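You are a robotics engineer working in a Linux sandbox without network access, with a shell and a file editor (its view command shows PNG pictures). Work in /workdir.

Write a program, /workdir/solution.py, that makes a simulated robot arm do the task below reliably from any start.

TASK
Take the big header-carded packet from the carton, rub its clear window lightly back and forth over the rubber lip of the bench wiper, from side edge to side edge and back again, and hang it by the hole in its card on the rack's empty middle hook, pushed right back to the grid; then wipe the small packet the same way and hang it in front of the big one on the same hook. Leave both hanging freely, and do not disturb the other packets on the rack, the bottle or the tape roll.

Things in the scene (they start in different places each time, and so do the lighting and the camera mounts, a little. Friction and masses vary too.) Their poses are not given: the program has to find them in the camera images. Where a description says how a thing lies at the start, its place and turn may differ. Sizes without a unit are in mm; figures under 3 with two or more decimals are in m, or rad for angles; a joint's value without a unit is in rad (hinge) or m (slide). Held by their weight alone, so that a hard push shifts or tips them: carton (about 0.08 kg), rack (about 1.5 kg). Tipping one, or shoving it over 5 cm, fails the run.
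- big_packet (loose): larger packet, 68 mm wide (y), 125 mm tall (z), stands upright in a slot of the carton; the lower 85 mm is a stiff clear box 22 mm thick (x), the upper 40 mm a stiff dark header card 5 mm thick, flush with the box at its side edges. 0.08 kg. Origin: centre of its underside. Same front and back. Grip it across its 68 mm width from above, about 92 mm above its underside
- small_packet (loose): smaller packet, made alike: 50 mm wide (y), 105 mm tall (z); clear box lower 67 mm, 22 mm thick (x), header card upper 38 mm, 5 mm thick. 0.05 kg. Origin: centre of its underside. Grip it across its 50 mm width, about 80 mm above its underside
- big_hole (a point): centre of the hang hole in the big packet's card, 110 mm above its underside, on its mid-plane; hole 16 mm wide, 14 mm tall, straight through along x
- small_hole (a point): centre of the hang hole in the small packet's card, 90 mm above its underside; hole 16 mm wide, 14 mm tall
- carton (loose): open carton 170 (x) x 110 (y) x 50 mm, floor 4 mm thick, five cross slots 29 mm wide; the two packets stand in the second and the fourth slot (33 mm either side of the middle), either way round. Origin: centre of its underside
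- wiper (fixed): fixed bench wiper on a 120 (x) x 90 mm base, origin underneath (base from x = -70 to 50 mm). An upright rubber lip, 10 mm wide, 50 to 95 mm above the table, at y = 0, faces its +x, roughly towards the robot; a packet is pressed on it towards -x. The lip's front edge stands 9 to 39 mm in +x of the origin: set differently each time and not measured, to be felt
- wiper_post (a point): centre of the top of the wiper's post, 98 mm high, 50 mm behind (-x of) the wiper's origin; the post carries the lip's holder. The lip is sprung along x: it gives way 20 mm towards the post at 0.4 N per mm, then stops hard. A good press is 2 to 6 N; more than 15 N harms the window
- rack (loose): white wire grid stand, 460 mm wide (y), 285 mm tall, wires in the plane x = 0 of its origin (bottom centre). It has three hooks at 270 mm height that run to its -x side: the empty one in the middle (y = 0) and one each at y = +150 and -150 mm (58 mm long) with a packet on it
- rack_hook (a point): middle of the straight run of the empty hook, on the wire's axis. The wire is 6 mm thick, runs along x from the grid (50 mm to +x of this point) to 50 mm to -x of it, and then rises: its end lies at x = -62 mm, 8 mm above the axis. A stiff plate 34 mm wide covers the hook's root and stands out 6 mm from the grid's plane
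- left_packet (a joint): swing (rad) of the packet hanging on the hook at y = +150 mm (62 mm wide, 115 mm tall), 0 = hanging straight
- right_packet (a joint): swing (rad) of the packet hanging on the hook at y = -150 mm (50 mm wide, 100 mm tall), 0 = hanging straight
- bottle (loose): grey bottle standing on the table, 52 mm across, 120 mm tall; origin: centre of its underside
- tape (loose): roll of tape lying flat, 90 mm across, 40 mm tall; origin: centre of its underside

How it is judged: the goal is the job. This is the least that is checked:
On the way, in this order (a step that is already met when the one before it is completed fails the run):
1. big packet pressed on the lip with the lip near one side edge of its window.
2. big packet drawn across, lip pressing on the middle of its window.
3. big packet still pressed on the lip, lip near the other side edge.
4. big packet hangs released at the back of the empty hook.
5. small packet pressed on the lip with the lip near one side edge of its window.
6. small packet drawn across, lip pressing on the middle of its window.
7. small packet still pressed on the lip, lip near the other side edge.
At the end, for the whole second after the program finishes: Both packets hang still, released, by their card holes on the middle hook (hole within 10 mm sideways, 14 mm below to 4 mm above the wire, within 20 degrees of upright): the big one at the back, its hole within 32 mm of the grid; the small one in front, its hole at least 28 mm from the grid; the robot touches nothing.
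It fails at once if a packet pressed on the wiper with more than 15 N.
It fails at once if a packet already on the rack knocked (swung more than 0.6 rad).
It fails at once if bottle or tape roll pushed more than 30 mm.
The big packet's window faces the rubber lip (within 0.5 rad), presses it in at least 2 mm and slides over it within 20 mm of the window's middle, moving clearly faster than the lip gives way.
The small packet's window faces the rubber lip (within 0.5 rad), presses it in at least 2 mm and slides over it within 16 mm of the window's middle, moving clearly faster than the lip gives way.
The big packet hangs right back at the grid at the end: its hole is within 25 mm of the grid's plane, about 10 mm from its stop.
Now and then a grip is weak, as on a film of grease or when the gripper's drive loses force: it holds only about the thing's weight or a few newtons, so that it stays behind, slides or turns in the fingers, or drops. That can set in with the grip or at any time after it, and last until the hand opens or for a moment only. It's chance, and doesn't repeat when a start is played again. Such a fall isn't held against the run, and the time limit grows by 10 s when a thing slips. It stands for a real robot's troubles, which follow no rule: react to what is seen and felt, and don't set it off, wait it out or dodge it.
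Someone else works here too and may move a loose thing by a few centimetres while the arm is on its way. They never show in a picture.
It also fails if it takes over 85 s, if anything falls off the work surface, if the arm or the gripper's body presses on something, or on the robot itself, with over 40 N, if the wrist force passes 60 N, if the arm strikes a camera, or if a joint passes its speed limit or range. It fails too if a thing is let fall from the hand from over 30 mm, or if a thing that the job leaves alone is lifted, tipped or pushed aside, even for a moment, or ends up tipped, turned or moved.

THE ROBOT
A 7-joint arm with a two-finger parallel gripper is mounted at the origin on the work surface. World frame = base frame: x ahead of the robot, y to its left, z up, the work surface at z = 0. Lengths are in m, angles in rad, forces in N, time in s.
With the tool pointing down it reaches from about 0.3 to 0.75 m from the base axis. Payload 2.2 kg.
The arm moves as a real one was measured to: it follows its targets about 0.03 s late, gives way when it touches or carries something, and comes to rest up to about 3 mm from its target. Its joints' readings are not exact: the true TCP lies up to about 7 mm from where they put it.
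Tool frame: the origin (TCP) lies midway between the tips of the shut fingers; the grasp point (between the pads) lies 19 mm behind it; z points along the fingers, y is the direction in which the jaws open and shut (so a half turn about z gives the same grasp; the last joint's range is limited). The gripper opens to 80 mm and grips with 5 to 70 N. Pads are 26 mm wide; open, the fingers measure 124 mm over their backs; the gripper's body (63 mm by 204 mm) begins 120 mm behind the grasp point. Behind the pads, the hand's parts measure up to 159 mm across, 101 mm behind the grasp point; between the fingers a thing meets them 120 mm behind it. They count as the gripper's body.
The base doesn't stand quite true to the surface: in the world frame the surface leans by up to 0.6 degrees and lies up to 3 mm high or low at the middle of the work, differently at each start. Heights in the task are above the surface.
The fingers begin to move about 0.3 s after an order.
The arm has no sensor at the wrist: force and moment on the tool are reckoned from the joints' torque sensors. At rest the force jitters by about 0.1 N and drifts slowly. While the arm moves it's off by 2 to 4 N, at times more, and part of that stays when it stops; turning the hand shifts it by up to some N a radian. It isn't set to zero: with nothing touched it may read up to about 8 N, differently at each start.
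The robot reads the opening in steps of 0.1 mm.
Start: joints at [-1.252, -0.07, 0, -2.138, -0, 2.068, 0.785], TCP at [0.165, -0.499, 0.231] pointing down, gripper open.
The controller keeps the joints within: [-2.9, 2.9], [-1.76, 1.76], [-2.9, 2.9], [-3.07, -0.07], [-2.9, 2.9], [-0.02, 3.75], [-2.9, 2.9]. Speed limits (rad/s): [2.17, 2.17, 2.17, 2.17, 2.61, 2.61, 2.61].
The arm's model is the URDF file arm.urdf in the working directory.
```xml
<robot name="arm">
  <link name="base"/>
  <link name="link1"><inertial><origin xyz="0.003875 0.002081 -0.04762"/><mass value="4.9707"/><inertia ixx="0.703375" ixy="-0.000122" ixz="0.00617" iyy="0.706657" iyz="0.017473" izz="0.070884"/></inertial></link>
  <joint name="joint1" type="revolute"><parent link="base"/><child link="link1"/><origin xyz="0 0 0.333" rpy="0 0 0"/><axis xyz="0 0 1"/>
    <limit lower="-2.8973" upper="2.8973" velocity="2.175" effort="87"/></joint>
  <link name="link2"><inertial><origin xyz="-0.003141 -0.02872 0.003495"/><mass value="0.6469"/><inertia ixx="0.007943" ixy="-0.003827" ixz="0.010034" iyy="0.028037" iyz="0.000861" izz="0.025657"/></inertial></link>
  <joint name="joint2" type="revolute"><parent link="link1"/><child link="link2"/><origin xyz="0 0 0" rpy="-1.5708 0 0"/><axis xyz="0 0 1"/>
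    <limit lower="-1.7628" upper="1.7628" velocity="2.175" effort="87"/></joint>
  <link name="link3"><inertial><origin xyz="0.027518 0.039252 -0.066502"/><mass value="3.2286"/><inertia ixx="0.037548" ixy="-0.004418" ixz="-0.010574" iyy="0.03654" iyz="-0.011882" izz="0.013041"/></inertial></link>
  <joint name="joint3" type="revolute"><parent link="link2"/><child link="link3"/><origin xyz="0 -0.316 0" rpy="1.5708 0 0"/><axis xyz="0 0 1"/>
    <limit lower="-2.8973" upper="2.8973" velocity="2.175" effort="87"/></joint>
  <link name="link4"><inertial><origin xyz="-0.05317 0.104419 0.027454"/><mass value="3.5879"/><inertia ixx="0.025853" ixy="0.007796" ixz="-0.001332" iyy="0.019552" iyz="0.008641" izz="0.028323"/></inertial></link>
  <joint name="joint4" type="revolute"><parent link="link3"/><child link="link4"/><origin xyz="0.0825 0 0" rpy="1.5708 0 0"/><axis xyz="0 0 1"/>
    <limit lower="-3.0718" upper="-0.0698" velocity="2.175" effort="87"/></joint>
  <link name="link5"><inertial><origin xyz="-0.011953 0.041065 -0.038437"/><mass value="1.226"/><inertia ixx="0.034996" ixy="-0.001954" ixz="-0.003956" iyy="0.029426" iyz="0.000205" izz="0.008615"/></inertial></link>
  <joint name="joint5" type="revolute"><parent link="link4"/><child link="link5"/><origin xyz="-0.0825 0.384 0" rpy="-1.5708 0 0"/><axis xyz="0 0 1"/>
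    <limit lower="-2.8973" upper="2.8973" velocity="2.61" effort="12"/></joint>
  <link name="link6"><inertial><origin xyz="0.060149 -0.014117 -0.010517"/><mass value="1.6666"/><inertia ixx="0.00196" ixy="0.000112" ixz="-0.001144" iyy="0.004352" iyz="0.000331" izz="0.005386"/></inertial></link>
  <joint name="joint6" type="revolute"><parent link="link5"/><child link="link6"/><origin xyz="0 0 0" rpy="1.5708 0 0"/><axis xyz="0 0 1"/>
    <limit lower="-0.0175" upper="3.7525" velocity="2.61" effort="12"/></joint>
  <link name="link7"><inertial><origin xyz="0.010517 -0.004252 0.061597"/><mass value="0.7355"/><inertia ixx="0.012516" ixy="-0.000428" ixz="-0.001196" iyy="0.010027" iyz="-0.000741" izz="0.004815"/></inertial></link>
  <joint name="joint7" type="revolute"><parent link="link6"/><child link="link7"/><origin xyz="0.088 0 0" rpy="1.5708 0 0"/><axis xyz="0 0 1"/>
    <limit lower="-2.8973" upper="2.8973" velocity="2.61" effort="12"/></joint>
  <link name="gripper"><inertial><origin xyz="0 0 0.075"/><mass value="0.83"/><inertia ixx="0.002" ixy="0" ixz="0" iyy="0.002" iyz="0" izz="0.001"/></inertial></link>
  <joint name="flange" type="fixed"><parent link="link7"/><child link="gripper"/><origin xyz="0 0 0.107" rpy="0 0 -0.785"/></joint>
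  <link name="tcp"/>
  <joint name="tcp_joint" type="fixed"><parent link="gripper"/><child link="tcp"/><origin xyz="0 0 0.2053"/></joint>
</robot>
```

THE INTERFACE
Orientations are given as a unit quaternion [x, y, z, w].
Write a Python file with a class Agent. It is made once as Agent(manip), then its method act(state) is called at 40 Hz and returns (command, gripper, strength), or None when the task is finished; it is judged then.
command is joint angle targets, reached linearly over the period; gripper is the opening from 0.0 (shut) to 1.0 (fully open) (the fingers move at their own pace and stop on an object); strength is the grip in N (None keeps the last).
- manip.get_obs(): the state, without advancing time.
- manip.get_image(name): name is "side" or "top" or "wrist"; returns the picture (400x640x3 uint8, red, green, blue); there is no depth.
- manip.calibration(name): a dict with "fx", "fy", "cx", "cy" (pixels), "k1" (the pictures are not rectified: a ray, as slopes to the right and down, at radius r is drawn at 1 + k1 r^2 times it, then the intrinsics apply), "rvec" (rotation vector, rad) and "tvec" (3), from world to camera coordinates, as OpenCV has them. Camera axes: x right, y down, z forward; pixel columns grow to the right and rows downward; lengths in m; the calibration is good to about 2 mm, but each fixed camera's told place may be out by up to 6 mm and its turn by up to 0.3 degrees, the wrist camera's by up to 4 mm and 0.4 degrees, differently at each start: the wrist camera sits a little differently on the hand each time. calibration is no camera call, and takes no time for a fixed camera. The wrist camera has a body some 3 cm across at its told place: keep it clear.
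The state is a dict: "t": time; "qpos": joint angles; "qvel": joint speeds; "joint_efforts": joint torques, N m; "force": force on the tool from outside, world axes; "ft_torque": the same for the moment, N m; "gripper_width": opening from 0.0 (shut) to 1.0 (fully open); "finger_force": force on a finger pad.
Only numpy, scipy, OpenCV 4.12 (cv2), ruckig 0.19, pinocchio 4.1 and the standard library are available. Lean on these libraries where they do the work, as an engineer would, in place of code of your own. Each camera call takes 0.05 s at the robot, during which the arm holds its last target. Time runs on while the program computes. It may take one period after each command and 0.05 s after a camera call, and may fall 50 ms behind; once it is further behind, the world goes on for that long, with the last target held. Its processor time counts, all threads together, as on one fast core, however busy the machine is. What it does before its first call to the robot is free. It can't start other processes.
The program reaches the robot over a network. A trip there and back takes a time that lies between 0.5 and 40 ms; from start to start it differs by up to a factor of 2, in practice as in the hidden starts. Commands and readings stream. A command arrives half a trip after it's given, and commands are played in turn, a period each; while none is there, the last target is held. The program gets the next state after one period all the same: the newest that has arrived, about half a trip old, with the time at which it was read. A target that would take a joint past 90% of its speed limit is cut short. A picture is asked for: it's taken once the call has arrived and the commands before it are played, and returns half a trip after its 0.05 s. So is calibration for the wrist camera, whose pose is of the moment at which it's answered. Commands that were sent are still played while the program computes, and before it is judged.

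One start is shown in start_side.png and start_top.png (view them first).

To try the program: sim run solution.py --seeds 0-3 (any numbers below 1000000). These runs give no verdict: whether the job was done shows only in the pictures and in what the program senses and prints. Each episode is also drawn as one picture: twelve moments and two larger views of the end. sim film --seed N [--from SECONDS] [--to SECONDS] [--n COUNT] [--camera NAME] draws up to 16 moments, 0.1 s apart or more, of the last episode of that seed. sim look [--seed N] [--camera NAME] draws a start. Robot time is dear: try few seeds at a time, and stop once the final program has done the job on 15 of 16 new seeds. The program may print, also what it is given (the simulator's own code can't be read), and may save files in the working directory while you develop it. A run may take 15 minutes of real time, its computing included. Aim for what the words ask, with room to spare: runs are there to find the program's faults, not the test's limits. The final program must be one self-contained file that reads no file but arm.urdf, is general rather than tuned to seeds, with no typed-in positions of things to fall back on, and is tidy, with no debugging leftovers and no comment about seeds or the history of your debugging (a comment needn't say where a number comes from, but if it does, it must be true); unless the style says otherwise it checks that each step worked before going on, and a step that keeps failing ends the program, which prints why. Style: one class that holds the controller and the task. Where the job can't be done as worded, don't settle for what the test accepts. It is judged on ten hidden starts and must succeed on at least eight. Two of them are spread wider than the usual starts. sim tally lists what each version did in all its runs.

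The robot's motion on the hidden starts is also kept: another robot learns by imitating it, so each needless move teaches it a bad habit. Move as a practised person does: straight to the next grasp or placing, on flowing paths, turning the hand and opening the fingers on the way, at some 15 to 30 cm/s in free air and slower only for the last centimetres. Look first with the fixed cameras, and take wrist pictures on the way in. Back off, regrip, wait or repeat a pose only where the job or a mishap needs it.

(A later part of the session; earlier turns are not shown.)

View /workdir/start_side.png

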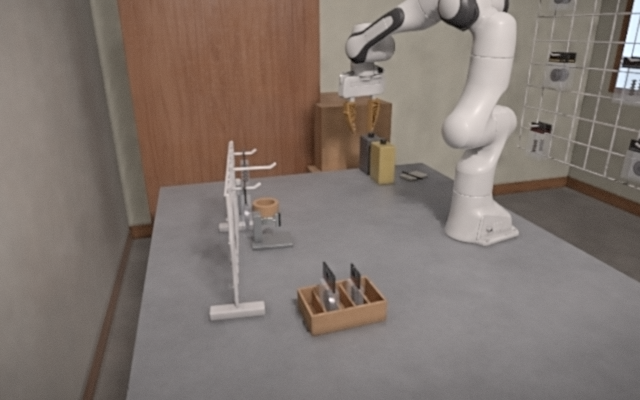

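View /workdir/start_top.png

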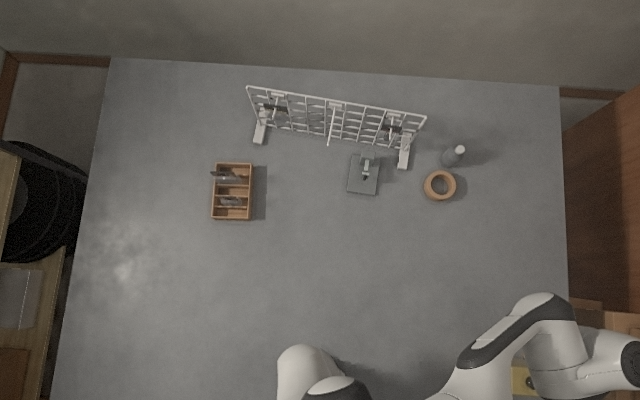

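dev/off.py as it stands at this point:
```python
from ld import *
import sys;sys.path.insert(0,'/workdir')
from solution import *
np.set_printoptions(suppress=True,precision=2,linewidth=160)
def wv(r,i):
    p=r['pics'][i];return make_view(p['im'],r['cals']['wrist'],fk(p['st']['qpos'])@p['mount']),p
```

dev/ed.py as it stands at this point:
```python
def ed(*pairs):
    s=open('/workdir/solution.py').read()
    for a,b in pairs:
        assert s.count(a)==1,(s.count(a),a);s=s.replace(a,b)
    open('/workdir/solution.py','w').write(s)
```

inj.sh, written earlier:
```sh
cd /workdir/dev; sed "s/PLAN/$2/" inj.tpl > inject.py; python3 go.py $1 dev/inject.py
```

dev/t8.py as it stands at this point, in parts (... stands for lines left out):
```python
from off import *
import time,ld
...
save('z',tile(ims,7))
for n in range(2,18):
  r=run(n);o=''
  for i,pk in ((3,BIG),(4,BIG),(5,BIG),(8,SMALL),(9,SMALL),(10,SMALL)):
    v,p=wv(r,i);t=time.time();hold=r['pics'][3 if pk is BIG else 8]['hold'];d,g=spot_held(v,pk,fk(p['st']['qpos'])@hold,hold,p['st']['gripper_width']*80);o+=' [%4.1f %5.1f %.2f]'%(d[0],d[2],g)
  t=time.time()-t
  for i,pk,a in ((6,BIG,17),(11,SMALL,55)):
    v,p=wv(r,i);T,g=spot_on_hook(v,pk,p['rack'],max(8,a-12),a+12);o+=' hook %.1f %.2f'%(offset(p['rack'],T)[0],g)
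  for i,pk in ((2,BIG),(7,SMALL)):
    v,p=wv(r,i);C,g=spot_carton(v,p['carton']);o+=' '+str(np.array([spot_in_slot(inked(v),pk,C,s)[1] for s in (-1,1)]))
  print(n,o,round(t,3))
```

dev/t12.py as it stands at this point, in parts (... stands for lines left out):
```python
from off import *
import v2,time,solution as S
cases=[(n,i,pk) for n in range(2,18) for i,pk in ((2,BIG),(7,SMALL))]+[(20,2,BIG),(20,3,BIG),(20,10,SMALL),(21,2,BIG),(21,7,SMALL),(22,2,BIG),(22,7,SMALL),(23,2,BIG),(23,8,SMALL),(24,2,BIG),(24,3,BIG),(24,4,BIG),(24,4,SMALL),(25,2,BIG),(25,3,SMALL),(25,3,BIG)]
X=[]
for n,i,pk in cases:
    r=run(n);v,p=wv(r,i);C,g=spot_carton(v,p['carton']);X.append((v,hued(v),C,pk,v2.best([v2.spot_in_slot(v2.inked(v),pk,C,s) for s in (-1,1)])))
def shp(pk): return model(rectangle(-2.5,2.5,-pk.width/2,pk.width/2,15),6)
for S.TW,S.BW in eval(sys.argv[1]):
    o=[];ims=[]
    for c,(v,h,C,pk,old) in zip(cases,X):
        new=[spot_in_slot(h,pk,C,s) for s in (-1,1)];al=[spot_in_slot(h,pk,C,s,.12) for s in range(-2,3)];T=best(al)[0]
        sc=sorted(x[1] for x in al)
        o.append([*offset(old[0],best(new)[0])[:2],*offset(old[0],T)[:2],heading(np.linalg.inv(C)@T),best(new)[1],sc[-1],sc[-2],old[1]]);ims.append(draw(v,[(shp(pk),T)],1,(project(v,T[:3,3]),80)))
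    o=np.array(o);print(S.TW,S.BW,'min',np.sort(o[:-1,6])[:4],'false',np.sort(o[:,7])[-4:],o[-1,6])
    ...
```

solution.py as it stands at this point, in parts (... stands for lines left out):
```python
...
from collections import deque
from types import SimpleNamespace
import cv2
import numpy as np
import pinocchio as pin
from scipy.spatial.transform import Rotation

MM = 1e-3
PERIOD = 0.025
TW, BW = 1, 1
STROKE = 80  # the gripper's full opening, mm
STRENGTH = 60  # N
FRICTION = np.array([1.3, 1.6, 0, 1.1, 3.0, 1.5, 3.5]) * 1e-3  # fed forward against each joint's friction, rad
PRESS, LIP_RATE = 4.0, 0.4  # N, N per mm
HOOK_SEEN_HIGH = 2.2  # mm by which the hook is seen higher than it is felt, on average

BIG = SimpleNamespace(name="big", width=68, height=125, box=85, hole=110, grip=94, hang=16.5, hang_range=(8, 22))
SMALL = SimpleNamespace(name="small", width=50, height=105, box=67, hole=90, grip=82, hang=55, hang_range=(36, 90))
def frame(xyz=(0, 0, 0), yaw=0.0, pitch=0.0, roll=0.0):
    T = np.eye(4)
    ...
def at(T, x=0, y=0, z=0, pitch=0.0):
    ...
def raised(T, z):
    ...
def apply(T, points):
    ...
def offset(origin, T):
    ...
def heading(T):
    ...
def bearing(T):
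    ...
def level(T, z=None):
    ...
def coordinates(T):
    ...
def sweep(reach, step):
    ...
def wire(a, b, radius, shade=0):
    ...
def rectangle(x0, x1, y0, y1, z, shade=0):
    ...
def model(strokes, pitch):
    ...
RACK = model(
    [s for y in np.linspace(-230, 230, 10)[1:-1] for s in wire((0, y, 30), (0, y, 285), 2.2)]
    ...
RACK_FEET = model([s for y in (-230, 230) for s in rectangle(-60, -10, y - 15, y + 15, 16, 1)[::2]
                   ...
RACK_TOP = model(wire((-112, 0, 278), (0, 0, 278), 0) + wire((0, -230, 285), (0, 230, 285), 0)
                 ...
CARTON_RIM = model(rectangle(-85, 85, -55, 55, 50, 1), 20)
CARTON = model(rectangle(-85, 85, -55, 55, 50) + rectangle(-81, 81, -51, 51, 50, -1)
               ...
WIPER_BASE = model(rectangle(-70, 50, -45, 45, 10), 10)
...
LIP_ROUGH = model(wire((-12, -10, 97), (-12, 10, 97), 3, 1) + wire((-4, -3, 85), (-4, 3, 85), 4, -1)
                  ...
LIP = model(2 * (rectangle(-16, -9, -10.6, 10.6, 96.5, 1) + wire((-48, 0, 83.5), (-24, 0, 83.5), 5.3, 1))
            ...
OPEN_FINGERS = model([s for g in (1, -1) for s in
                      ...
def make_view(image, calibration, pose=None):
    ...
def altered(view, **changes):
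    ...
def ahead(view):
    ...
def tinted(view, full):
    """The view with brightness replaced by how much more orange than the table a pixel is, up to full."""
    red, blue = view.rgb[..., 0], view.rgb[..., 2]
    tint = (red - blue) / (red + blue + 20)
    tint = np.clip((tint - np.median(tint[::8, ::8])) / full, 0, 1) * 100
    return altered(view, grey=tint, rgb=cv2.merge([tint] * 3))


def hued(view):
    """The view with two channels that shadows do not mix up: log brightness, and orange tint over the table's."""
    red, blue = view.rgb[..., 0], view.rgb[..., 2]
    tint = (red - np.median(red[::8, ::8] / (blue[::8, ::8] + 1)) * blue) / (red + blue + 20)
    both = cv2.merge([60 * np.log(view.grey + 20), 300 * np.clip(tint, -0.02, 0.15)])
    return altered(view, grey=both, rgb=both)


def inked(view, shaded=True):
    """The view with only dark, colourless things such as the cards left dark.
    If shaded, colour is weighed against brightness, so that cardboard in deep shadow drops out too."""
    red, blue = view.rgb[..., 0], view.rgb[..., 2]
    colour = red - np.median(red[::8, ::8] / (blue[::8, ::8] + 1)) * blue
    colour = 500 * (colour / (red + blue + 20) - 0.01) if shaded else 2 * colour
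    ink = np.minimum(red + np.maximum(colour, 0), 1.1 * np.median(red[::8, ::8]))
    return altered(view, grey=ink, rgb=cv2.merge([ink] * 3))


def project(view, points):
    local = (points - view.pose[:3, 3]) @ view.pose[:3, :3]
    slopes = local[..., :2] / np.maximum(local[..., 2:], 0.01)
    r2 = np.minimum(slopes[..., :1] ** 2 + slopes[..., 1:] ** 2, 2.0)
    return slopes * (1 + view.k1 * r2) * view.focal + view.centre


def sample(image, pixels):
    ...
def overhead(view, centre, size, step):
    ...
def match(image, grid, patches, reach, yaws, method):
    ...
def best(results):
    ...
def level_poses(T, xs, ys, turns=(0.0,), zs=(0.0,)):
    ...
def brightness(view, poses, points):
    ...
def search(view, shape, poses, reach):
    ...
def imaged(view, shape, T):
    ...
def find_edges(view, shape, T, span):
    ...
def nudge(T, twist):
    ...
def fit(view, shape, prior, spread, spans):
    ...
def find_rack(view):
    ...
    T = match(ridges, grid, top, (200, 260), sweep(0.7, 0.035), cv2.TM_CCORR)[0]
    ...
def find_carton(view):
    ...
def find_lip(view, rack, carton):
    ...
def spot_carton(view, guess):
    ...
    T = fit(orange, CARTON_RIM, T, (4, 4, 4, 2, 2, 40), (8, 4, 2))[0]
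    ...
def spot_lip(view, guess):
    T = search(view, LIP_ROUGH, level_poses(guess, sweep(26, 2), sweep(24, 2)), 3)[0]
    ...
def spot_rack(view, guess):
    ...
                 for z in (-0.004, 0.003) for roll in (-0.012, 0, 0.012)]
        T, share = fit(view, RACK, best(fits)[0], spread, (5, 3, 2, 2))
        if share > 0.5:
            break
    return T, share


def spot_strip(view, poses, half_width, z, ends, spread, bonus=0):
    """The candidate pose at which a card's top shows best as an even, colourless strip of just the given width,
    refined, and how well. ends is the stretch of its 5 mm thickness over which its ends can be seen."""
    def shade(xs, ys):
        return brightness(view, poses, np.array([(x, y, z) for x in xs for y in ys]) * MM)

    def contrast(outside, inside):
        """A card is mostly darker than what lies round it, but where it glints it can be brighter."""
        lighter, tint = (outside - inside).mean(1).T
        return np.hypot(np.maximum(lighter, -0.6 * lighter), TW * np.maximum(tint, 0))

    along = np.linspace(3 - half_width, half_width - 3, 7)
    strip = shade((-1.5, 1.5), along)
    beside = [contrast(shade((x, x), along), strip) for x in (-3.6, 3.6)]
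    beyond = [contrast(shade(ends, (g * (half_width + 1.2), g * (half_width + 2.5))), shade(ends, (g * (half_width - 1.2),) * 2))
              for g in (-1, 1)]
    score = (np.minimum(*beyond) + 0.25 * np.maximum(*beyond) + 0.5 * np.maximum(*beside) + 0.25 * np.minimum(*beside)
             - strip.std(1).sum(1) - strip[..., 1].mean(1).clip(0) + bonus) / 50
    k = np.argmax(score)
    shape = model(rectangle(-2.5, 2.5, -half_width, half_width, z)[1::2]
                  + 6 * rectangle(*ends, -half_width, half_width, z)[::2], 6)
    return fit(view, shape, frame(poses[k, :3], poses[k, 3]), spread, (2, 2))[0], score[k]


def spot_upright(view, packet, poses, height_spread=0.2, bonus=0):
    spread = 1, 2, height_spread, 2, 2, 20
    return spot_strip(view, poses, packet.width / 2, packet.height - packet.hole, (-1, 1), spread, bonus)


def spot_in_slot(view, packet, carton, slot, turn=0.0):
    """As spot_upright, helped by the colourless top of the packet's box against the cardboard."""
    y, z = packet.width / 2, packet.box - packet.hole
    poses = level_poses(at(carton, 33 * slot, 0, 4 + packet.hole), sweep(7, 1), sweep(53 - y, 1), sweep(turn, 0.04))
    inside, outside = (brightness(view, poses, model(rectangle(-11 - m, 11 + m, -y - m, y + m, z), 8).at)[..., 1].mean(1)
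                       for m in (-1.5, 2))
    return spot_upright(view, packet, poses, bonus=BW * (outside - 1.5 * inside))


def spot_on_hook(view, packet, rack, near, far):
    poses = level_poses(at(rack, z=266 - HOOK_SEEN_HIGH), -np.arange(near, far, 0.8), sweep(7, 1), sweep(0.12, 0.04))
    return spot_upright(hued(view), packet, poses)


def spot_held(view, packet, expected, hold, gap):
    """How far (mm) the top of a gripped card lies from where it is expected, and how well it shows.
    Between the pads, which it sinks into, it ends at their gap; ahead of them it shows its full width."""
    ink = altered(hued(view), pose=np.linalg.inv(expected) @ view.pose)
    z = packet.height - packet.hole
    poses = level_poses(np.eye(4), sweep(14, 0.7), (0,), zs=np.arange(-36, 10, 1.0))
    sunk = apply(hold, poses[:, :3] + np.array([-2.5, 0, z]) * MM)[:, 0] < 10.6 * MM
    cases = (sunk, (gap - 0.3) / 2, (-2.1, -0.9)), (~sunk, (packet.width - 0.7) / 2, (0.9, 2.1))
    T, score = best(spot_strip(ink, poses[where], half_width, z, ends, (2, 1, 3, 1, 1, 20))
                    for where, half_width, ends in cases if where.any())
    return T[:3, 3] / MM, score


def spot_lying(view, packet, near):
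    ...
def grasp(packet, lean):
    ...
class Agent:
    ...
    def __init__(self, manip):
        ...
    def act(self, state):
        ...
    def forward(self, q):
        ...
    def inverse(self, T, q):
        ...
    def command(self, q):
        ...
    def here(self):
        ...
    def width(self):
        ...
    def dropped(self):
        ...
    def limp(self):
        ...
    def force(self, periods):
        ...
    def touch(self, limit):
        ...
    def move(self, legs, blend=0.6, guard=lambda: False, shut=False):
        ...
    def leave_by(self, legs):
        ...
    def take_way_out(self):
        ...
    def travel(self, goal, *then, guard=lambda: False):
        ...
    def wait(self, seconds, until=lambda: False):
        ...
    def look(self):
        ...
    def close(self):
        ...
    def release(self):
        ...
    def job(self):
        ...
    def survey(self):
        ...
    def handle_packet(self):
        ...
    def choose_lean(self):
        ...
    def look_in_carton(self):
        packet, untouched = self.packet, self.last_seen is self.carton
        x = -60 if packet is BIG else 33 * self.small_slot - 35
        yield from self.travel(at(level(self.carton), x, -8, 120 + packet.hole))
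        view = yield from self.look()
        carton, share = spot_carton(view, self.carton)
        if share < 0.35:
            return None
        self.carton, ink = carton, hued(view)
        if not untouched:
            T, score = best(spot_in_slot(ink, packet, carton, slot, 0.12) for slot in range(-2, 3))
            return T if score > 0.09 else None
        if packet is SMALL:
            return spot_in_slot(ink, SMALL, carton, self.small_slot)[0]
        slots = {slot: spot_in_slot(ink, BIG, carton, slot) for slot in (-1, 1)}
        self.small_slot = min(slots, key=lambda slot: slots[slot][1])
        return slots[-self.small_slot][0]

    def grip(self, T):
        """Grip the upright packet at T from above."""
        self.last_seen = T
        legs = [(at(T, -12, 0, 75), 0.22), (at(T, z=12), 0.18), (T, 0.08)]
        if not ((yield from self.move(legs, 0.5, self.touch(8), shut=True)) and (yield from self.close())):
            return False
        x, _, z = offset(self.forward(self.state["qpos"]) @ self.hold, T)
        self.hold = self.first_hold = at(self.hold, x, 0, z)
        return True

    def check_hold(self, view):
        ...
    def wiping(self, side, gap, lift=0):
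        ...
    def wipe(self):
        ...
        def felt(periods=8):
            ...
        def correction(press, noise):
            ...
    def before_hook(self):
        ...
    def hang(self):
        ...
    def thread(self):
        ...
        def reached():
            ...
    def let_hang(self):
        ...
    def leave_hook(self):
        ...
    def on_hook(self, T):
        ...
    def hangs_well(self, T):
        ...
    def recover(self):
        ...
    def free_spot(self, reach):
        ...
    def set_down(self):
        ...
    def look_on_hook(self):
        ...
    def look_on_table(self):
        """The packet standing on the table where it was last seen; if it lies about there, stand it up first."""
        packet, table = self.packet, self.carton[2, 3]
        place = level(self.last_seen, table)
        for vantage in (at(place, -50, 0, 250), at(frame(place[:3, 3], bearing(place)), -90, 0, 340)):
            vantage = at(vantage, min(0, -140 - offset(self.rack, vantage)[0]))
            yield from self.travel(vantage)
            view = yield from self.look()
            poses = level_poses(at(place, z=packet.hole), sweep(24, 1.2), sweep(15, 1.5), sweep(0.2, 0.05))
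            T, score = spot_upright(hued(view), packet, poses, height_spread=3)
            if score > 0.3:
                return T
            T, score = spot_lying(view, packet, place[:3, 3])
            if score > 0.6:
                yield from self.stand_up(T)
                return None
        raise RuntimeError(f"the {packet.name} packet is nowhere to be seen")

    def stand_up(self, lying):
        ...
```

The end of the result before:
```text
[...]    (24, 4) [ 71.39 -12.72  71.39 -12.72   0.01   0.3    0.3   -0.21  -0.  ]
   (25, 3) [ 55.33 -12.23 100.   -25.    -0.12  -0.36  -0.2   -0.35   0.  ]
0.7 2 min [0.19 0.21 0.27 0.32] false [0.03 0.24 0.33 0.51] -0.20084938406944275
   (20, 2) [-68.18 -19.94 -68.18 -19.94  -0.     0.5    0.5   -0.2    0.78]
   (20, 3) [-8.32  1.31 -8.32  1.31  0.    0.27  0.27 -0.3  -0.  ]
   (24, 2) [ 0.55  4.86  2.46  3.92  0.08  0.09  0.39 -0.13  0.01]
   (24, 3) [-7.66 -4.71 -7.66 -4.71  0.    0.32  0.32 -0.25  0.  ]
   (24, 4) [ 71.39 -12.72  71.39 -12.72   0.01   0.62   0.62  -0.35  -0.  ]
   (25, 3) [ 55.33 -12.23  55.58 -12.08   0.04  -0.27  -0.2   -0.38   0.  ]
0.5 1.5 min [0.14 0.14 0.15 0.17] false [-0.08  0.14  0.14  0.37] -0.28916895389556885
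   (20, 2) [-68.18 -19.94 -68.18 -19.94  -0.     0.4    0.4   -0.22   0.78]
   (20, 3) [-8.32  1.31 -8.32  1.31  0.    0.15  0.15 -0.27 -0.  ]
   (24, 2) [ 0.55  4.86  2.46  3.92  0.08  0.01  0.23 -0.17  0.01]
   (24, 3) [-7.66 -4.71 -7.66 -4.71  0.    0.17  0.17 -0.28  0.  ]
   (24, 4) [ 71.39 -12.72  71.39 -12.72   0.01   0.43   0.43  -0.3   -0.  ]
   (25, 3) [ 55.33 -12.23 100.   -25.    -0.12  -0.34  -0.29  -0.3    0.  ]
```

```bash
cd /workdir/dev; cat > t13.py <<'E'
from off import *
import v2,solution as S
X=[]
for n in list(range(2,18))+list(range(20,26)):
    r=run(n);v,p=wv(r,2);C,g=spot_carton(v,p['carton']);X.append((hued(v),C,max((-1,1),key=lambda s:v2.spot_in_slot(v2.inked(v),BIG,C,s)[1])))
for S.TW,S.BW in ((1,0),(1,.5),(1,1),(.7,1),(.7,2),(1,2)):
    print(S.TW,S.BW)
    a=np.array([[spot_in_slot(h,pk,C,s*g)[1] for pk,g in ((BIG,1),(SMALL,-1),(BIG,-1),(SMALL,1))] for h,C,s in X]);print(np.sort(a@[1,1,-1,-1])[:8]);print(a[np.argsort(a@[1,1,-1,-1])[:3]])
E
python3 t13.py;  python3 t12.py "[(1,.5),(1,1)]"
```

View /workdir/pics/z.png

```text
1 0
[0.8  0.89 0.91 0.92 1.   1.11 1.11 1.16]
[[ 0.68  0.59  0.24  0.23]
 [ 0.51  0.63  0.06  0.19]
 [ 0.65  0.38 -0.22  0.33]]
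1 0.5
[0.99 1.02 1.05 1.11 1.29 1.3  1.31 1.31]
[[ 0.78  0.44 -0.26  0.48]
 [ 0.72  0.87  0.31  0.26]
 [ 0.37  0.92  0.25 -0.01]]
1 1
[1.08 1.1  1.2  1.32 1.37 1.38 1.39 1.47]
[[ 0.9   0.49 -0.3   0.62]
 [ 0.26  1.06  0.34 -0.12]
 [ 0.77  1.14  0.38  0.33]]
0.7 1
[0.95 1.06 1.11 1.16 1.16 1.16 1.2  1.22]
[[ 0.03  1.04  0.32 -0.2 ]
 [ 0.89  0.43 -0.35  0.62]
 [ 0.66  0.46 -0.26  0.27]]
0.7 2
[0.65 1.18 1.21 1.25 1.28 1.37 1.38 1.38]
[[-0.2   1.33  0.5  -0.02]
 [ 0.97  0.64 -0.14  0.57]
 [ 1.15  0.55 -0.41  0.9 ]]
1 2
[0.84 1.23 1.45 1.49 1.52 1.55 1.59 1.6 ]
[[ 0.03  1.36  0.52  0.02]
 [ 1.16  0.61 -0.37  0.9 ]
 [ 1.2   0.81 -0.06  0.63]]
1 0.5 min [0.22 0.24 0.27 0.28] false [0.14 0.23 0.25 0.31] -0.08063019067049026
   (20, 3) [-8.32  1.31 60.85 21.53 -0.11 -0.07  0.27  0.1  -0.  ]
   (24, 2) [0.55 4.86 0.55 4.86 0.   0.28 0.28 0.14 0.01]
   (24, 3) [-7.66 -4.71 -7.66 -4.71  0.    0.24  0.24  0.11  0.  ]
   (24, 4) [ 71.39 -12.72  73.04 -13.02   0.08   0.33   0.48   0.07  -0.  ]
   (25, 3) [54.91 11.17 54.07  9.38  0.08 -0.14 -0.08 -0.11  0.  ]
1 1 min [0.15 0.27 0.32 0.34] false [0.09 0.26 0.31 0.38] -0.09525459259748459
   (20, 2) [-68.18 -19.94 -68.18 -19.94  -0.     0.34   0.34   0.26   0.78]
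   (20, 3) [-8.32  1.31 60.84 21.56 -0.09  0.05  0.15  0.05 -0.  ]
   (24, 2) [0.55 4.86 0.55 4.86 0.   0.27 0.27 0.09 0.01]
   (24, 3) [-7.66 -4.71 -7.66 -4.71  0.    0.32  0.32  0.04  0.  ]
   (24, 4) [ 71.39 -12.72  71.39 -12.72   0.01   0.46   0.46  -0.09  -0.  ]
   (25, 3) [54.91 11.17 54.88 11.02  0.03 -0.16 -0.1  -0.2   0.  ]
```

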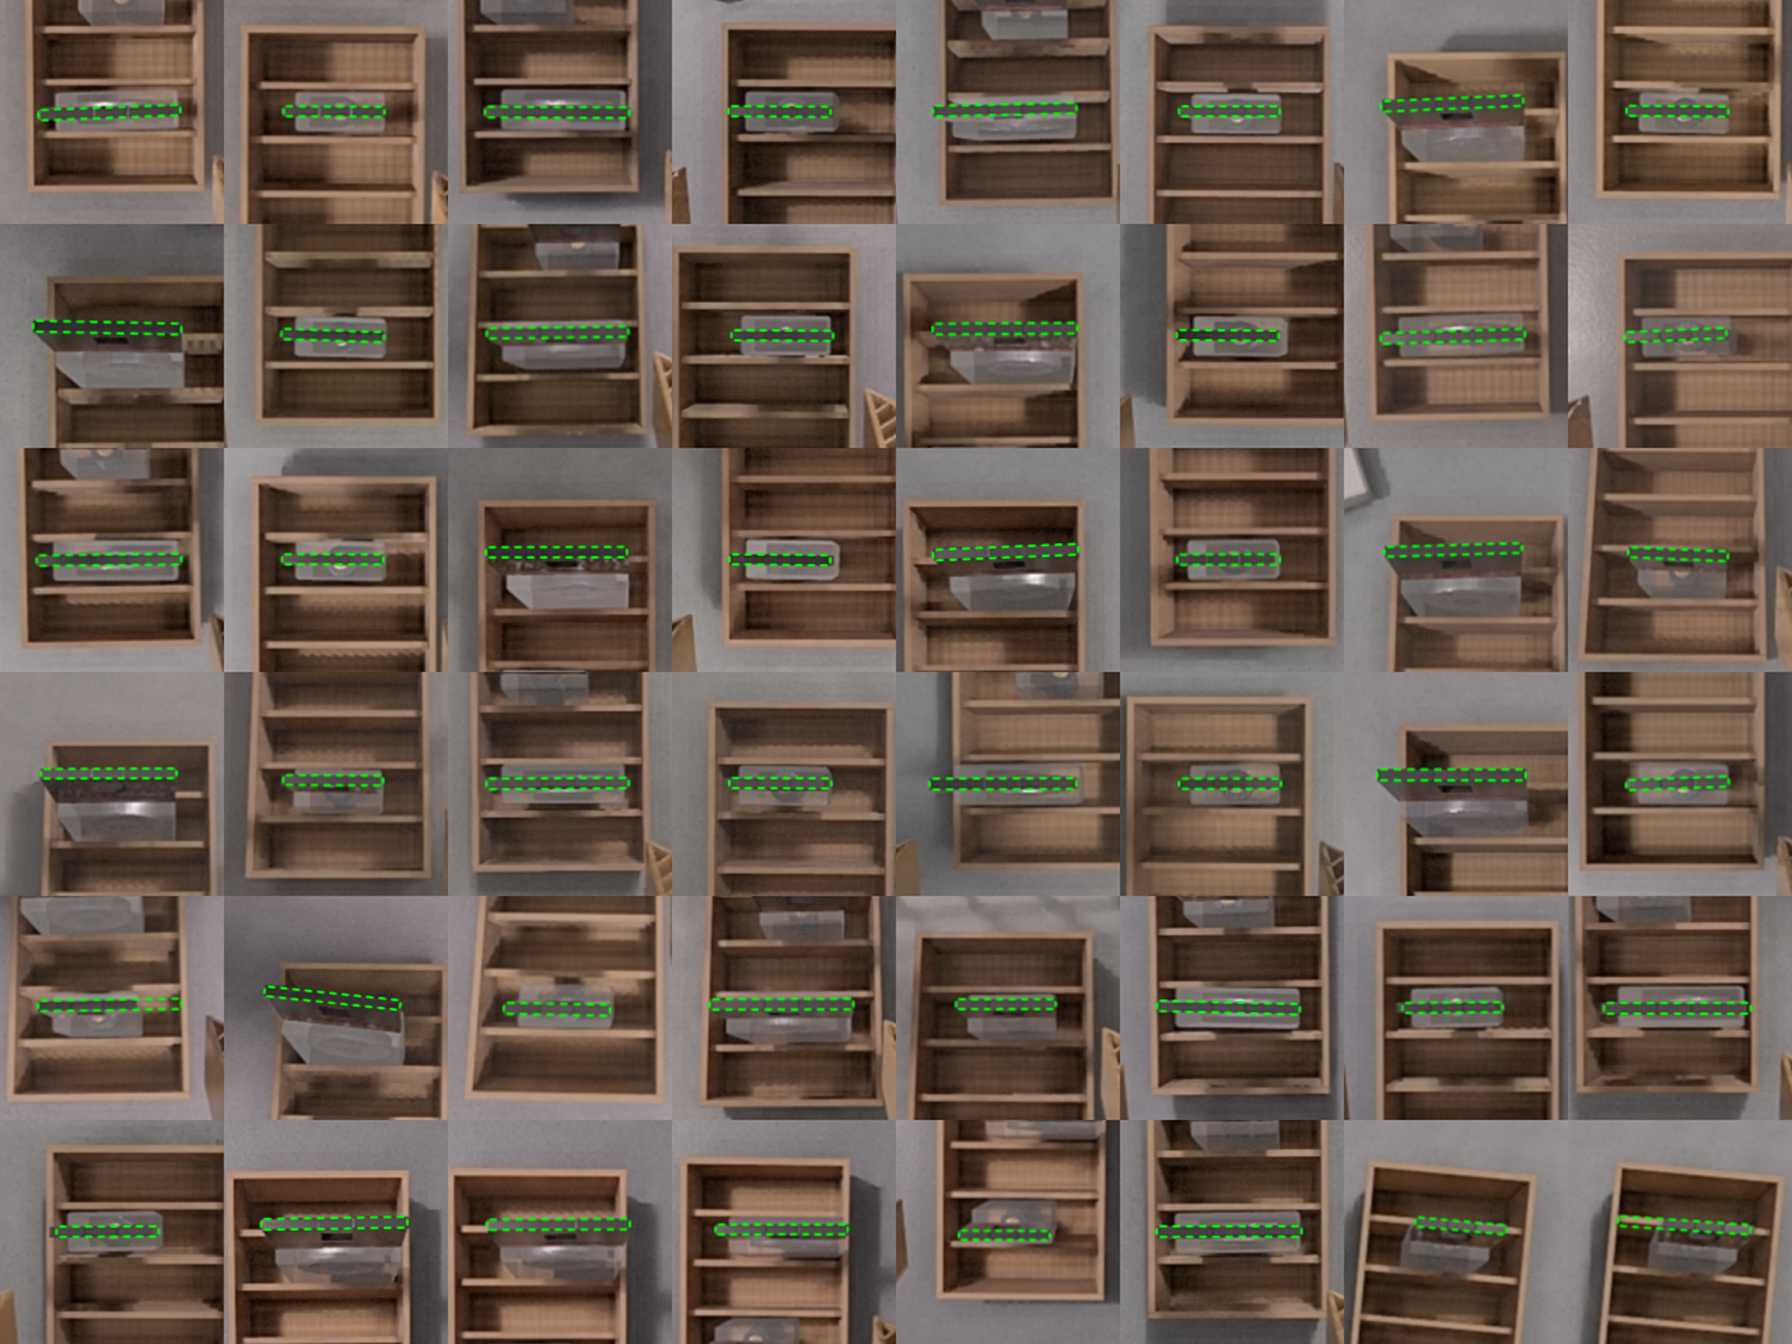

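```bash
cd /workdir/dev; cat > e5.py <<'E'
from ed import ed
s=open('/workdir/solution.py').read()
ed(('TW, BW = 1, 1\n',''),('TW * np.max','np.max'),('bonus=BW * (outside - 1.5 * inside)','bonus=0.5 * outside - 0.75 * inside'),
(s[s.index('        self.carton, ink = carton'):s.index('    def grip(self')],'''        self.carton, view = carton, hued(view)
        if not untouched:
            slots = [slot for slot in range(-2, 3) if packet is SMALL or slot != self.small_slot]
            T, score = best(spot_in_slot(view, packet, carton, slot, 0.12) for slot in slots)
            return T if score > 0.08 else None
        if packet is BIG:
            self.small_slot = max((-1, 1), key=lambda slot: spot_in_slot(view, SMALL, carton, slot)[1]
                                  + spot_in_slot(view, BIG, carton, -slot)[1])
        return spot_in_slot(view, packet, carton, self.small_slot * (1 if packet is SMALL else -1))[0]

'''))
E
python3 e5.py; cat > t14.py <<'E'
from off import *
import v2
for n in list(range(2,18))+[20,21,22,23]:
  r=run(n);o=['',''];ix={20:((5,6,8,9),(12,13,14,15)),23:((3,4,6,7),(9,10,11,12))}.get(n,((3,4,5,6),(8,9,10,11)))
  for I,pk,a in zip(ix,(BIG,SMALL),(17,55)):
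   for k,(sh,so) in enumerate(((spot_held,spot_on_hook),(v2.spot_held,v2.spot_on_hook))):
    for i in I[:3]:
     v,p=wv(r,i);hold=r['pics'][I[0]]['hold'];d,g=sh(v,pk,fk(p['st']['qpos'])@hold,hold,p['st']['gripper_width']*80);o[k]+=' [%4.1f %4.1f %.1f]'%(d[0],d[2],g)
    v,p=wv(r,I[3]);T,g=so(v,pk,p['rack'],max(8,a-12),a+12);o[k]+=' hook %.1f %.2f'%(offset(p['rack'],T)[0],g)
    if k==0: e=so(v,pk,p['rack'],*((35,105) if pk is BIG else (70,105)))[1]
    o[k]+=' (%.2f)'%e
  print('%2d'%n,o[0]);print('  ',o[1])
E
python3 t14.py
```

```text
 2  [-13.0 -34.6 1.0] [-12.7 -33.0 0.9] [ 0.0  0.1 0.9] hook -17.0 0.91 (0.20) [-12.4 -32.4 1.1] [-11.4 -28.1 1.1] [-11.5 -28.9 0.9] hook -54.7 1.09 (0.06)
    [-0.2 -0.9 1.2] [-0.7 -3.8 1.1] [-0.5 -0.8 1.4] hook -16.8 1.66 (0.20) [-0.5 -0.7 1.5] [-0.5 -0.9 1.4] [-0.5 -0.7 1.6] hook -54.7 1.55 (0.06)
 3  [ 0.2 -0.1 1.2] [ 0.2 -0.1 1.2] [ 0.3  0.1 1.1] hook -16.8 0.77 (0.32) [-3.5 -16.0 1.0] [-1.9 -11.1 1.1] [-0.1 -0.2 1.0] hook -54.5 0.74 (0.07)
    [-0.0 -1.0 1.3] [ 0.1 -0.9 1.4] [ 0.1 -0.7 1.5] hook -16.8 1.09 (0.32) [-0.6 -3.8 1.2] [-0.5 -1.7 1.3] [-0.3 -1.5 1.3] hook -54.5 0.94 (0.07)
 4  [-0.1  0.4 0.9] [-0.1 -0.8 0.7] [-0.2 -1.2 0.7] hook -16.8 0.79 (0.05) [11.4 -34.8 0.8] [-12.6 -24.1 0.9] [-13.4 -27.9 0.8] hook -51.5 1.08 (0.15)
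    [ 0.1  1.8 1.4] [ 0.2  2.0 1.0] [ 0.2  2.0 0.9] hook -16.8 0.91 (0.05) [-0.3 11.0 1.5] [-0.1 10.8 0.9] [-0.2 10.9 0.8] hook -51.4 1.02 (0.15)
 5  [-0.4 -0.7 1.3] [-0.5 -1.5 1.4] [-0.1  0.9 1.5] hook -17.1 1.54 (0.51) [-0.5 -1.5 1.3] [-0.4 -0.8 1.4] [-0.3 -0.5 1.3] hook -55.0 1.68 (0.23)
    [-0.2  0.3 2.3] [-0.2  0.5 2.7] [-0.2  0.5 2.6] hook -17.1 2.32 (0.51) [-0.3 -0.3 2.4] [-0.3 -0.2 2.6] [-0.3 -0.3 2.6] hook -55.1 2.38 (0.23)
 6  [ 0.2  0.7 1.3] [-0.3 -1.5 1.3] [ 0.4  0.5 0.9] hook -18.3 0.92 (0.47) [ 4.9 -35.8 1.0] [ 4.6 -35.4 1.1] [11.3 -34.4 1.1] hook -56.7 1.17 (0.05)
    [ 0.1  0.3 2.0] [ 0.1  0.5 2.2] [ 0.3  0.2 1.7] hook -17.7 1.25 (0.47) [-0.2  0.0 2.0] [ 0.1  0.0 0.8] [-0.1 -0.0 0.9] hook -56.6 1.68 (0.05)
 7  [ 0.7 -1.8 1.0] [10.5 -36.1 0.7] [-14.0 -36.7 0.6] hook -14.8 1.00 (0.59) [ 0.9  1.9 1.0] [ 1.6  5.6 1.2] [ 1.2  4.1 1.1] hook -54.6 1.02 (0.18)
    [ 0.6  0.3 1.1] [ 1.2  1.6 0.5] [ 2.8 -0.4 0.5] hook -14.9 1.23 (0.59) [ 0.3 -1.3 1.2] [ 0.8  1.2 1.6] [ 0.6  0.2 1.7] hook -54.6 1.28 (0.18)
 8  [ 0.8  0.6 1.6] [ 0.9  1.5 0.9] [-12.2 -37.3 0.9] hook -16.5 1.25 (0.24) [-11.3 -30.8 1.4] [-11.5 -31.5 1.3] [-11.8 -33.1 1.2] hook -55.3 1.29 (0.26)
    [ 0.8  0.8 2.7] [ 0.6 -0.7 1.7] [ 0.6 -0.7 1.5] hook -16.5 1.16 (0.24) [-0.1 -0.3 2.6] [-0.5 -2.4 1.7] [-0.2 -1.4 1.5] hook -55.2 0.72 (0.26)
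 9  [-1.6 -2.4 1.0] [-1.3 -1.1 1.1] [-1.3 -1.2 1.0] hook -18.6 0.93 (0.28) [-1.1 -0.9 1.1] [-12.3 -31.2 1.1] [-1.0 -0.2 1.0] hook -55.7 1.06 (0.13)
    [-1.0  0.7 1.5] [-1.1 -0.2 1.8] [-1.1 -0.1 1.6] hook -18.6 1.39 (0.28) [-0.8  0.5 1.7] [-0.9  0.2 1.8] [-0.9  0.5 1.8] hook -55.7 1.59 (0.13)
10  [-0.8 -1.6 1.0] [-0.3 -0.2 1.2] [-0.6 -2.1 1.1] hook -18.1 1.17 (0.21) [-12.0 -31.8 1.1] [-12.4 -33.5 1.3] [-11.9 -31.9 1.1] hook -55.8 1.12 (0.23)
    [-0.3 -0.6 1.2] [-0.2  0.3 2.3] [-0.1  0.2 2.1] hook -18.2 1.75 (0.21) [-0.4 -1.1 1.2] [-0.3 -0.1 2.4] [-0.2 -0.5 2.0] hook -56.0 1.67 (0.23)
11  [ 0.7  0.2 1.0] [ 0.7  0.2 0.9] [ 0.7  0.3 0.9] hook -16.8 1.12 (0.83) [-11.6 -29.4 1.2] [-11.5 -31.1 1.2] [-11.8 -33.0 1.2] hook -55.3 1.37 (0.18)
    [ 0.7 -0.2 1.6] [ 0.8 -0.0 1.8] [ 0.7 -0.1 1.8] hook -16.7 1.50 (0.83) [-0.4 -2.1 1.4] [-0.1 -3.5 0.6] [ 0.1 -2.5 0.7] hook -55.3 1.29 (0.18)
12  [ 1.0  0.7 1.1] [ 1.0  0.4 1.2] [ 1.0  0.2 1.0] hook -16.4 0.71 (0.24) [-0.1 -2.2 1.3] [-10.9 -35.1 1.2] [ 0.6 -1.3 1.1] hook -55.0 0.62 (0.08)
    [ 0.8 -0.5 1.6] [ 0.9 -0.7 1.6] [ 0.9 -0.8 1.4] hook -16.3 0.87 (0.24) [-0.3 -3.3 1.4] [ 0.2 -3.7 1.1] [ 0.2 -3.7 1.0] hook -55.0 0.64 (0.08)
13  [ 8.6 -35.8 0.8] [ 8.5 -39.0 0.8] [-0.7 -0.3 0.6] hook -17.6 0.71 (0.66) [ 9.2 -32.5 1.0] [ 9.2 -31.9 1.2] [ 9.1 -31.5 1.0] hook -65.9 0.63 (0.55)
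    [-0.5 -0.5 0.5] [-0.3  0.3 0.5] [-0.4  0.7 0.5] hook -17.9 0.52 (0.66) [ 0.1 -4.7 0.4] [-0.2 -1.8 0.5] [-0.5  0.3 0.6] hook -55.2 0.45 (0.55)
14  [ 0.1 -2.6 1.1] [ 0.3 -1.9 1.0] [ 0.2 -1.4 1.1] hook -17.1 0.98 (0.56) [-1.1 -2.5 1.0] [-1.0 -2.1 1.0] [-1.0 -2.5 1.1] hook -50.8 0.67 (0.12)
    [ 0.1 -0.4 1.1] [ 0.1 -1.0 1.1] [ 0.0 -2.3 1.1] hook -17.2 1.03 (0.56) [-1.2 -3.6 1.2] [-1.0 -3.4 1.2] [-1.0 -4.9 1.3] hook -56.1 0.67 (0.12)
15  [ 1.3 -0.1 1.0] [ 1.0 -1.1 1.0] [ 1.2 -0.9 1.0] hook -16.1 0.53 (0.15) [-10.8 -35.3 1.0] [ 1.1  0.1 1.0] [ 0.6 -2.6 1.0] hook -49.5 0.64 (0.09)
    [ 0.9 -0.4 1.0] [ 1.0 -0.9 0.9] [ 1.2 -0.6 0.9] hook -16.2 0.67 (0.15) [ 0.9 -1.3 0.9] [ 0.6 -2.2 0.9] [ 0.7 -2.1 0.9] hook -54.1 0.48 (0.09)
16  [ 0.9  1.9 1.0] [ 0.8  1.5 0.9] [ 0.5  0.2 1.0] hook -16.7 0.93 (0.08) [ 1.0  1.0 1.0] [ 1.0  0.8 1.0] [ 1.0  0.8 1.0] hook -54.4 0.88 (0.17)
    [ 0.8  1.5 1.5] [ 0.8  1.3 1.4] [ 0.9  1.9 1.5] hook -16.8 1.53 (0.08) [ 1.0  0.8 1.6] [ 0.8  0.0 1.3] [ 1.0  1.1 1.7] hook -54.4 1.43 (0.17)
17  [ 0.1 -1.5 1.5] [ 0.1 -2.1 1.6] [ 0.1 -2.1 1.5] hook -16.6 1.53 (0.25) [-0.6 -1.6 1.5] [-0.7 -2.0 1.4] [-0.7 -2.0 1.3] hook -55.6 1.56 (0.16)
    [ 0.4 -0.1 2.6] [ 0.4 -0.2 2.8] [ 0.4 -0.2 2.7] hook -16.5 2.51 (0.25) [-0.6 -1.4 3.0] [-0.6 -1.5 2.7] [-0.6 -1.6 2.6] hook -55.6 2.34 (0.16)
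20  [ 0.4  6.0 1.1] [ 7.5 -33.9 1.1] [ 0.3  6.2 0.9] hook -16.7 1.21 (0.42) [10.2 -32.4 1.2] [10.2 -32.5 1.3] [10.2 -32.1 1.2] hook -54.9 1.40 (0.36)
    [ 0.4  6.7 1.9] [ 0.5  6.7 1.8] [ 0.3  7.3 1.3] hook -16.7 1.77 (0.42) [ 0.0  1.7 1.7] [ 0.1  1.2 1.6] [ 0.0  1.3 1.4] hook -54.9 1.86 (0.36)
21  [-0.7 -0.7 0.9] [-0.4 -0.8 0.9] [-0.2 -1.9 0.9] hook -16.5 0.92 (0.67) [ 6.0 -34.0 1.1] [ 6.3 -34.4 1.0] [-0.4 -0.6 1.0] hook -54.9 1.19 (0.19)
    [-0.7 -0.9 1.0] [-0.8 -0.0 0.9] [-0.7  1.5 0.8] hook -16.6 1.09 (0.67) [-0.6 -0.9 0.9] [-0.7 -1.9 0.7] [-0.6 -2.8 0.8] hook -55.1 1.12 (0.19)
22  [-0.3 -1.0 1.2] [ 0.3  2.0 1.3] [-0.4 -1.0 1.3] hook -28.0 0.86 (0.28) [-11.8 -30.8 1.1] [-2.8 -12.5 1.2] [-2.9 -13.1 1.2] hook -54.4 0.73 (0.25)
    [-0.5 -1.7 1.1] [-0.4 -1.5 1.3] [-0.6 -1.6 1.4] hook -16.1 1.06 (0.28) [-0.9 -2.9 1.0] [-1.0 -2.9 1.2] [-1.0 -2.9 1.3] hook -54.5 0.92 (0.25)
23  [-0.2 -1.2 1.3] [-0.4 -1.4 1.3] [-0.7 -3.8 1.2] hook -16.3 0.70 (0.79) [-0.9 -2.9 1.2] [-0.6 -1.3 1.3] [-0.7 -1.2 1.1] hook -55.0 0.92 (0.26)
    [-0.3 -0.7 1.5] [-0.2 -0.7 1.5] [-0.3 -0.5 1.4] hook -16.3 0.80 (0.79) [-0.5 -0.5 1.6] [-0.5 -0.6 1.5] [-0.5 -0.3 1.4] hook -55.0 0.99 (0.26)
```

```bash
cd /workdir/dev; cat > e6.py <<'E'
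from ed import ed
s=open('/workdir/solution.py').read()
ed((s[s.index('def hued('):s.index('def project(')],'''def hued(view):
    """The view in two channels: log brightness, and how much more orange than the table a pixel is."""
    red, blue = view.rgb[..., 0], view.rgb[..., 2]
    tint = (red - np.median(red[::8, ::8] / (blue[::8, ::8] + 1)) * blue) / (red + blue + 20)
    both = cv2.merge([60 * np.log(view.grey + 20), 300 * np.clip(tint, -0.02, 0.15)])
    return altered(view, grey=both, rgb=both)


def inked(view):
    """The view with only dark, colourless things such as the cards left dark."""
    red, blue = view.rgb[..., 0], view.rgb[..., 2]
    colour = red - np.median(red[::8, ::8] / (blue[::8, ::8] + 1)) * blue
    ink = np.minimum(red + 2 * np.maximum(colour, 0), 1.1 * np.median(red[::8, ::8]))
    return altered(view, grey=ink, rgb=cv2.merge([ink] * 3))


'''),
(s[s.index('def spot_strip('):s.index('def spot_on_hook(')],'''def strip_shades(view, poses, half_width, z, ends):
    """For each candidate pose of a card's top: the shades along it, and the steps from it to its two sides and
    over its two ends. ends is the stretch of its 5 mm thickness over which its ends can be seen."""
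    def shade(xs, ys):
        return brightness(view, poses, np.array([(x, y, z) for x in xs for y in ys]) * MM)

    along = np.linspace(3 - half_width, half_width - 3, 7)
    strip = shade((-1.5, 1.5), along)
    beside = [shade((x,), along).mean(1) - strip.mean(1) for x in (-3.6, 3.6)]
    beyond = [shade(ends, (g * (half_width + 1.2), g * (half_width + 2.5))).mean(1)
              - shade(ends, (g * (half_width - 1.2),)).mean(1) for g in (-1, 1)]
    return strip, np.array(beside), np.array(beyond)


def fit_strip(view, poses, scores, half_width, z, ends, shade, spread):
    k = np.argmax(scores)
    shape = model(rectangle(-2.5, 2.5, -half_width, half_width, z, shade)[1::2]
                  + 6 * rectangle(*ends, -half_width, half_width, z, shade)[::2], 6)
    return fit(view, shape, frame(poses[k, :3], poses[k, 3]), spread, (3, 2) if shade else (2, 2))[0], scores[k]


def spot_strip(ink, poses, half_width, z, ends, spread):
    """The pose at which a card's top shows best as an evenly dark strip of just the given width, and how well."""
    strip, beside, beyond = strip_shades(ink, poses, half_width, z, ends)
    contrast = beyond.min(0) + 0.5 * beside.max(0) + 0.25 * beside.min(0) - 2 * strip.std(1)
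    return fit_strip(ink, poses, contrast / strip.mean(1).clip(50), half_width, z, ends, -1, spread)


def spot_upright(view, packet, poses, height_spread=0.2):
    spread = 1, 2, height_spread, 2, 2, 20
    return spot_strip(inked(view), poses, packet.width / 2, packet.height - packet.hole, (-1, 1), spread)


def spot_in_slot(hues, packet, carton, slot, turn=0.0):
    """A packet in the carton, where a glinting card may be brighter than the shadows round it:
    the tops of its card and of its box show as colourless against the cardboard."""
    y, top, shoulder = packet.width / 2, packet.height - packet.hole, packet.box - packet.hole
    poses = level_poses(at(carton, 33 * slot, 0, 4 + packet.hole), sweep(7, 1), sweep(53 - y, 1), sweep(turn, 0.04))
    strip, *steps = strip_shades(hues, poses, y, top, (-1, 1))
    beside, beyond = (np.hypot(np.maximum(s[..., 0], -0.6 * s[..., 0]), s[..., 1].clip(0)) for s in steps)
    outlines = (model(rectangle(-11 - m, 11 + m, -y - m, y + m, shoulder), 8).at for m in (-1.5, 2))
    inside, outside = (brightness(hues, poses, points)[..., 1].mean(1) for points in outlines)
    contrast = (beyond.min(0) + 0.25 * beyond.max(0) + 0.5 * beside.max(0) + 0.25 * beside.min(0)
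                - strip.std(1).sum(1) - strip[..., 1].mean(1).clip(0) + 0.5 * outside - 0.75 * inside)
    return fit_strip(hues, poses, contrast / 50, y, top, (-1, 1), 0, (1, 2, 0.2, 2, 2, 20))


'''),
('spot_upright(hued(view), packet, poses)\n','spot_upright(view, packet, poses)\n'),
('altered(hued(view), pose','altered(inked(view), pose'),
('spot_upright(hued(view), packet, poses, h','spot_upright(view, packet, poses, h'))
E
python3 e6.py; python3 t14.py | grep -o 'hook [^[]*\|^.. ' | tr -d '\n' | fold -w 200 | head -30;echo; sed -i 's/for S.TW,S.BW in eval/for S.TW,S.BW in eval/' t12.py; python3 t12.py "[(1,.5)]"; bash inj.sh 24 "[('wipe','big',0,'weak'),('hang','small',0.6,'weak')]"
```

```text
 2 hook -17.1 1.60 (-0.04) hook -54.7 1.60 (-0.07)   hook -16.8 1.66 (-0.04) hook -54.7 1.55 (-0.07) 3 hook -16.8 0.85 (-0.03) hook -54.5 0.77 (-0.03)   hook -16.8 1.09 (-0.03) hook -54.5 0.94 (-0.03)
 4 hook -16.8 0.89 (-0.11) hook -51.4 1.00 (-0.05)   hook -16.8 0.91 (-0.11) hook -51.4 1.02 (-0.05) 5 hook -17.1 2.33 (0.01) hook -55.1 2.41 (-0.00)   hook -17.1 2.32 (0.01) hook -55.1 2.38 (-0.00) 6
 hook -18.0 1.23 (-0.18) hook -56.7 1.42 (-0.05)   hook -17.7 1.25 (-0.18) hook -56.6 1.68 (-0.05) 7 hook -14.9 1.30 (0.10) hook -54.6 0.98 (-0.12)   hook -14.9 1.23 (0.10) hook -54.6 1.28 (-0.12) 8 h
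ook -16.5 1.41 (-0.03) hook -55.3 1.11 (-0.01)   hook -16.5 1.16 (-0.03) hook -55.2 0.72 (-0.01) 9 hook -18.7 1.31 (-0.01) hook -55.7 1.50 (-0.00)   hook -18.6 1.39 (-0.01) hook -55.7 1.59 (-0.00)10 h
ook -18.1 1.41 (-0.02) hook -55.7 1.38 (-0.19)   hook -18.2 1.75 (-0.02) hook -56.0 1.67 (-0.19)11 hook -16.7 1.65 (0.05) hook -55.4 1.35 (0.01)   hook -16.7 1.50 (0.05) hook -55.3 1.29 (0.01)12 hook 
-16.3 0.93 (0.00) hook -55.0 0.76 (-0.01)   hook -16.3 0.87 (0.00) hook -55.0 0.64 (-0.01)13 hook -17.6 0.38 (-0.03) hook -55.2 0.41 (-0.03)   hook -17.9 0.52 (-0.03) hook -55.2 0.45 (-0.03)14 hook -1
7.1 0.95 (0.07) hook -56.1 0.66 (-0.03)   hook -17.2 1.03 (0.07) hook -56.1 0.67 (-0.03)15 hook -16.1 0.65 (-0.12) hook -54.1 0.54 (-0.10)   hook -16.2 0.67 (-0.12) hook -54.1 0.48 (-0.10)16 hook -16.
8 1.38 (-0.08) hook -54.4 1.35 (-0.07)   hook -16.8 1.53 (-0.08) hook -54.4 1.43 (-0.07)17 hook -16.5 2.08 (-0.00) hook -55.5 2.31 (-0.00)   hook -16.5 2.51 (-0.00) hook -55.6 2.34 (-0.00)20 hook -16.
7 1.68 (-0.00) hook -54.9 1.89 (0.00)   hook -16.7 1.77 (-0.00) hook -54.9 1.86 (0.00)21 hook -16.6 0.87 (0.18) hook -55.1 0.69 (-0.04)   hook -16.6 1.09 (0.18) hook -55.1 1.12 (-0.04)22 hook -16.2 0.
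77 (0.04) hook -54.5 0.71 (-0.04)   hook -16.1 1.06 (0.04) hook -54.5 0.92 (-0.04)23 hook -16.2 0.75 (0.00) hook -55.0 0.96 (-0.03)   hook -16.3 0.80 (0.00) hook -55.0 0.99 (-0.03)
1 0.5 min [0.22 0.24 0.27 0.28] false [0.14 0.23 0.25 0.31] -0.08063026517629623
   (20, 3) [-8.32  1.31 60.85 21.53 -0.11 -0.07  0.27  0.1  -0.  ]
   (24, 2) [0.55 4.86 0.55 4.86 0.   0.28 0.28 0.14 0.01]
   (24, 3) [-7.66 -4.71 -7.66 -4.71  0.    0.24  0.24  0.11  0.  ]
   (24, 4) [ 71.39 -12.72  73.04 -13.02   0.08   0.33   0.48   0.07  -0.  ]
   (25, 3) [54.91 11.17 54.07  9.38  0.08 -0.14 -0.08 -0.11  0.  ]
seed 24: ran (51.53 s, 0.43 s of it while the program computed)
  peaks (forces smoothed over 0.04 s; joint_speed as a share of its limit): {'wrist_N': 4.98, 'joint_speed': 0.44}; upsets: ['rack was moved 35 mm at 17.9 s']
  printed:
    inject ('wipe', 'big', 0, 'weak') 6.0
    6.0 s: setting the big packet down to grip it afresh.
    10.5 s: setting the big packet down to grip it afresh.
    inject ('hang', 'small', 0.6, 'weak') 37.5
    37.7 s: setting the small packet down to grip it afresh.
    Both packets are wiped and hung.
    
    big lean 0.26 | 4.2 carton [ 9.5 -5.6 6.3] 0.80 | 4.2 in_slot [332. 318. 100.] 0.92 | 4.2 in_slot [399. 306. 120.] 0.28 | 4.2 in_slot [404. 319. 100.] 0.27 | 4.2 in_slot [337. 306. 120.] -0.37 | 4.2 in_slot [399. 306. 120.] 0.28 | wipe False 0.0 N depth -67.3 | 
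    big lean 0.26 | 8.4 carton [0.4 0.2 0.3] 0.87 | 8.4 in_slot [302. 294. 121.] -0.81 | 8.4 in_slot [365. 308. 121.] -0.30 | 8.4 in_slot [399. 307. 121.] 0.73 | 8.4 in_slot [439. 315. 121.] -0.13 | wipe False 0.0 N depth -67.3 | 
    big lean 0.26 | 12.9 carton [ 0.1 -0.1 -0.1] 0.86 | 12.9 in_slot [301. 294. 121.] -0.78 | 12.9 in_slot [365. 307. 121.] -0.38 | 12.9 in_slot [400. 308. 121.] 0.73 | 12.9 in_slot [441. 319. 121.] -0.13 | 17.0 lip [-8.3 9.2 -0.3] 0.93 | 17.0 held [ 0.1 0.5 -1.9] 0.72 | wipe True 3.9 N depth 11.0 | 22.6 rack [-21.4 -24.9 -3.2] 0.75 | 22.6 held [-0.  0.5 -2.4] 0.76 | 23.3 rack [-0.1 0.6 0.7] 0.78 | 23.3 held [ 0.  0.6 -2.2] 0.74 | thread True [-0.5 -0.6 1.7] | 25.9 held [-0.  0.5 -2.4] 0.91 | 26.6 on_hook [-16.6 -0.3 263.8] 0.71 | 
    small lean 0.26 | 29.6 carton [-0.5 -0. -0.1] 0.85 | 29.6 in_slot [332. 318. 100.] 0.73 | 33.8 lip [0.2 0.5 0.8] 0.89 | 33.8 held [-0.4 0. -1.2] 0.81 | wipe True 3.3 N depth 11.0 | 39.5 held [-0.8 0.5 -3. ] 0.96 | 
    small lean 0.26 | 42.9 upright [373. -77. 95.] 0.62 | 46.6 rack [ 0.1 -0.2 0.4] 0.73 | 46.6 held [0.2 0.8 1.8] 0.77 | thread True [-1.8 0.4 4. ] | 48.6 held [-1.  0.7 -4.9] 0.79 | 49.2 on_hook [-58.8 -0.3 263.8] 0.60
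    weak [6.0, 10.3, 37.5]
seed 24 drawn, picture: /workdir/pics/film_86_24.png
1 run
```

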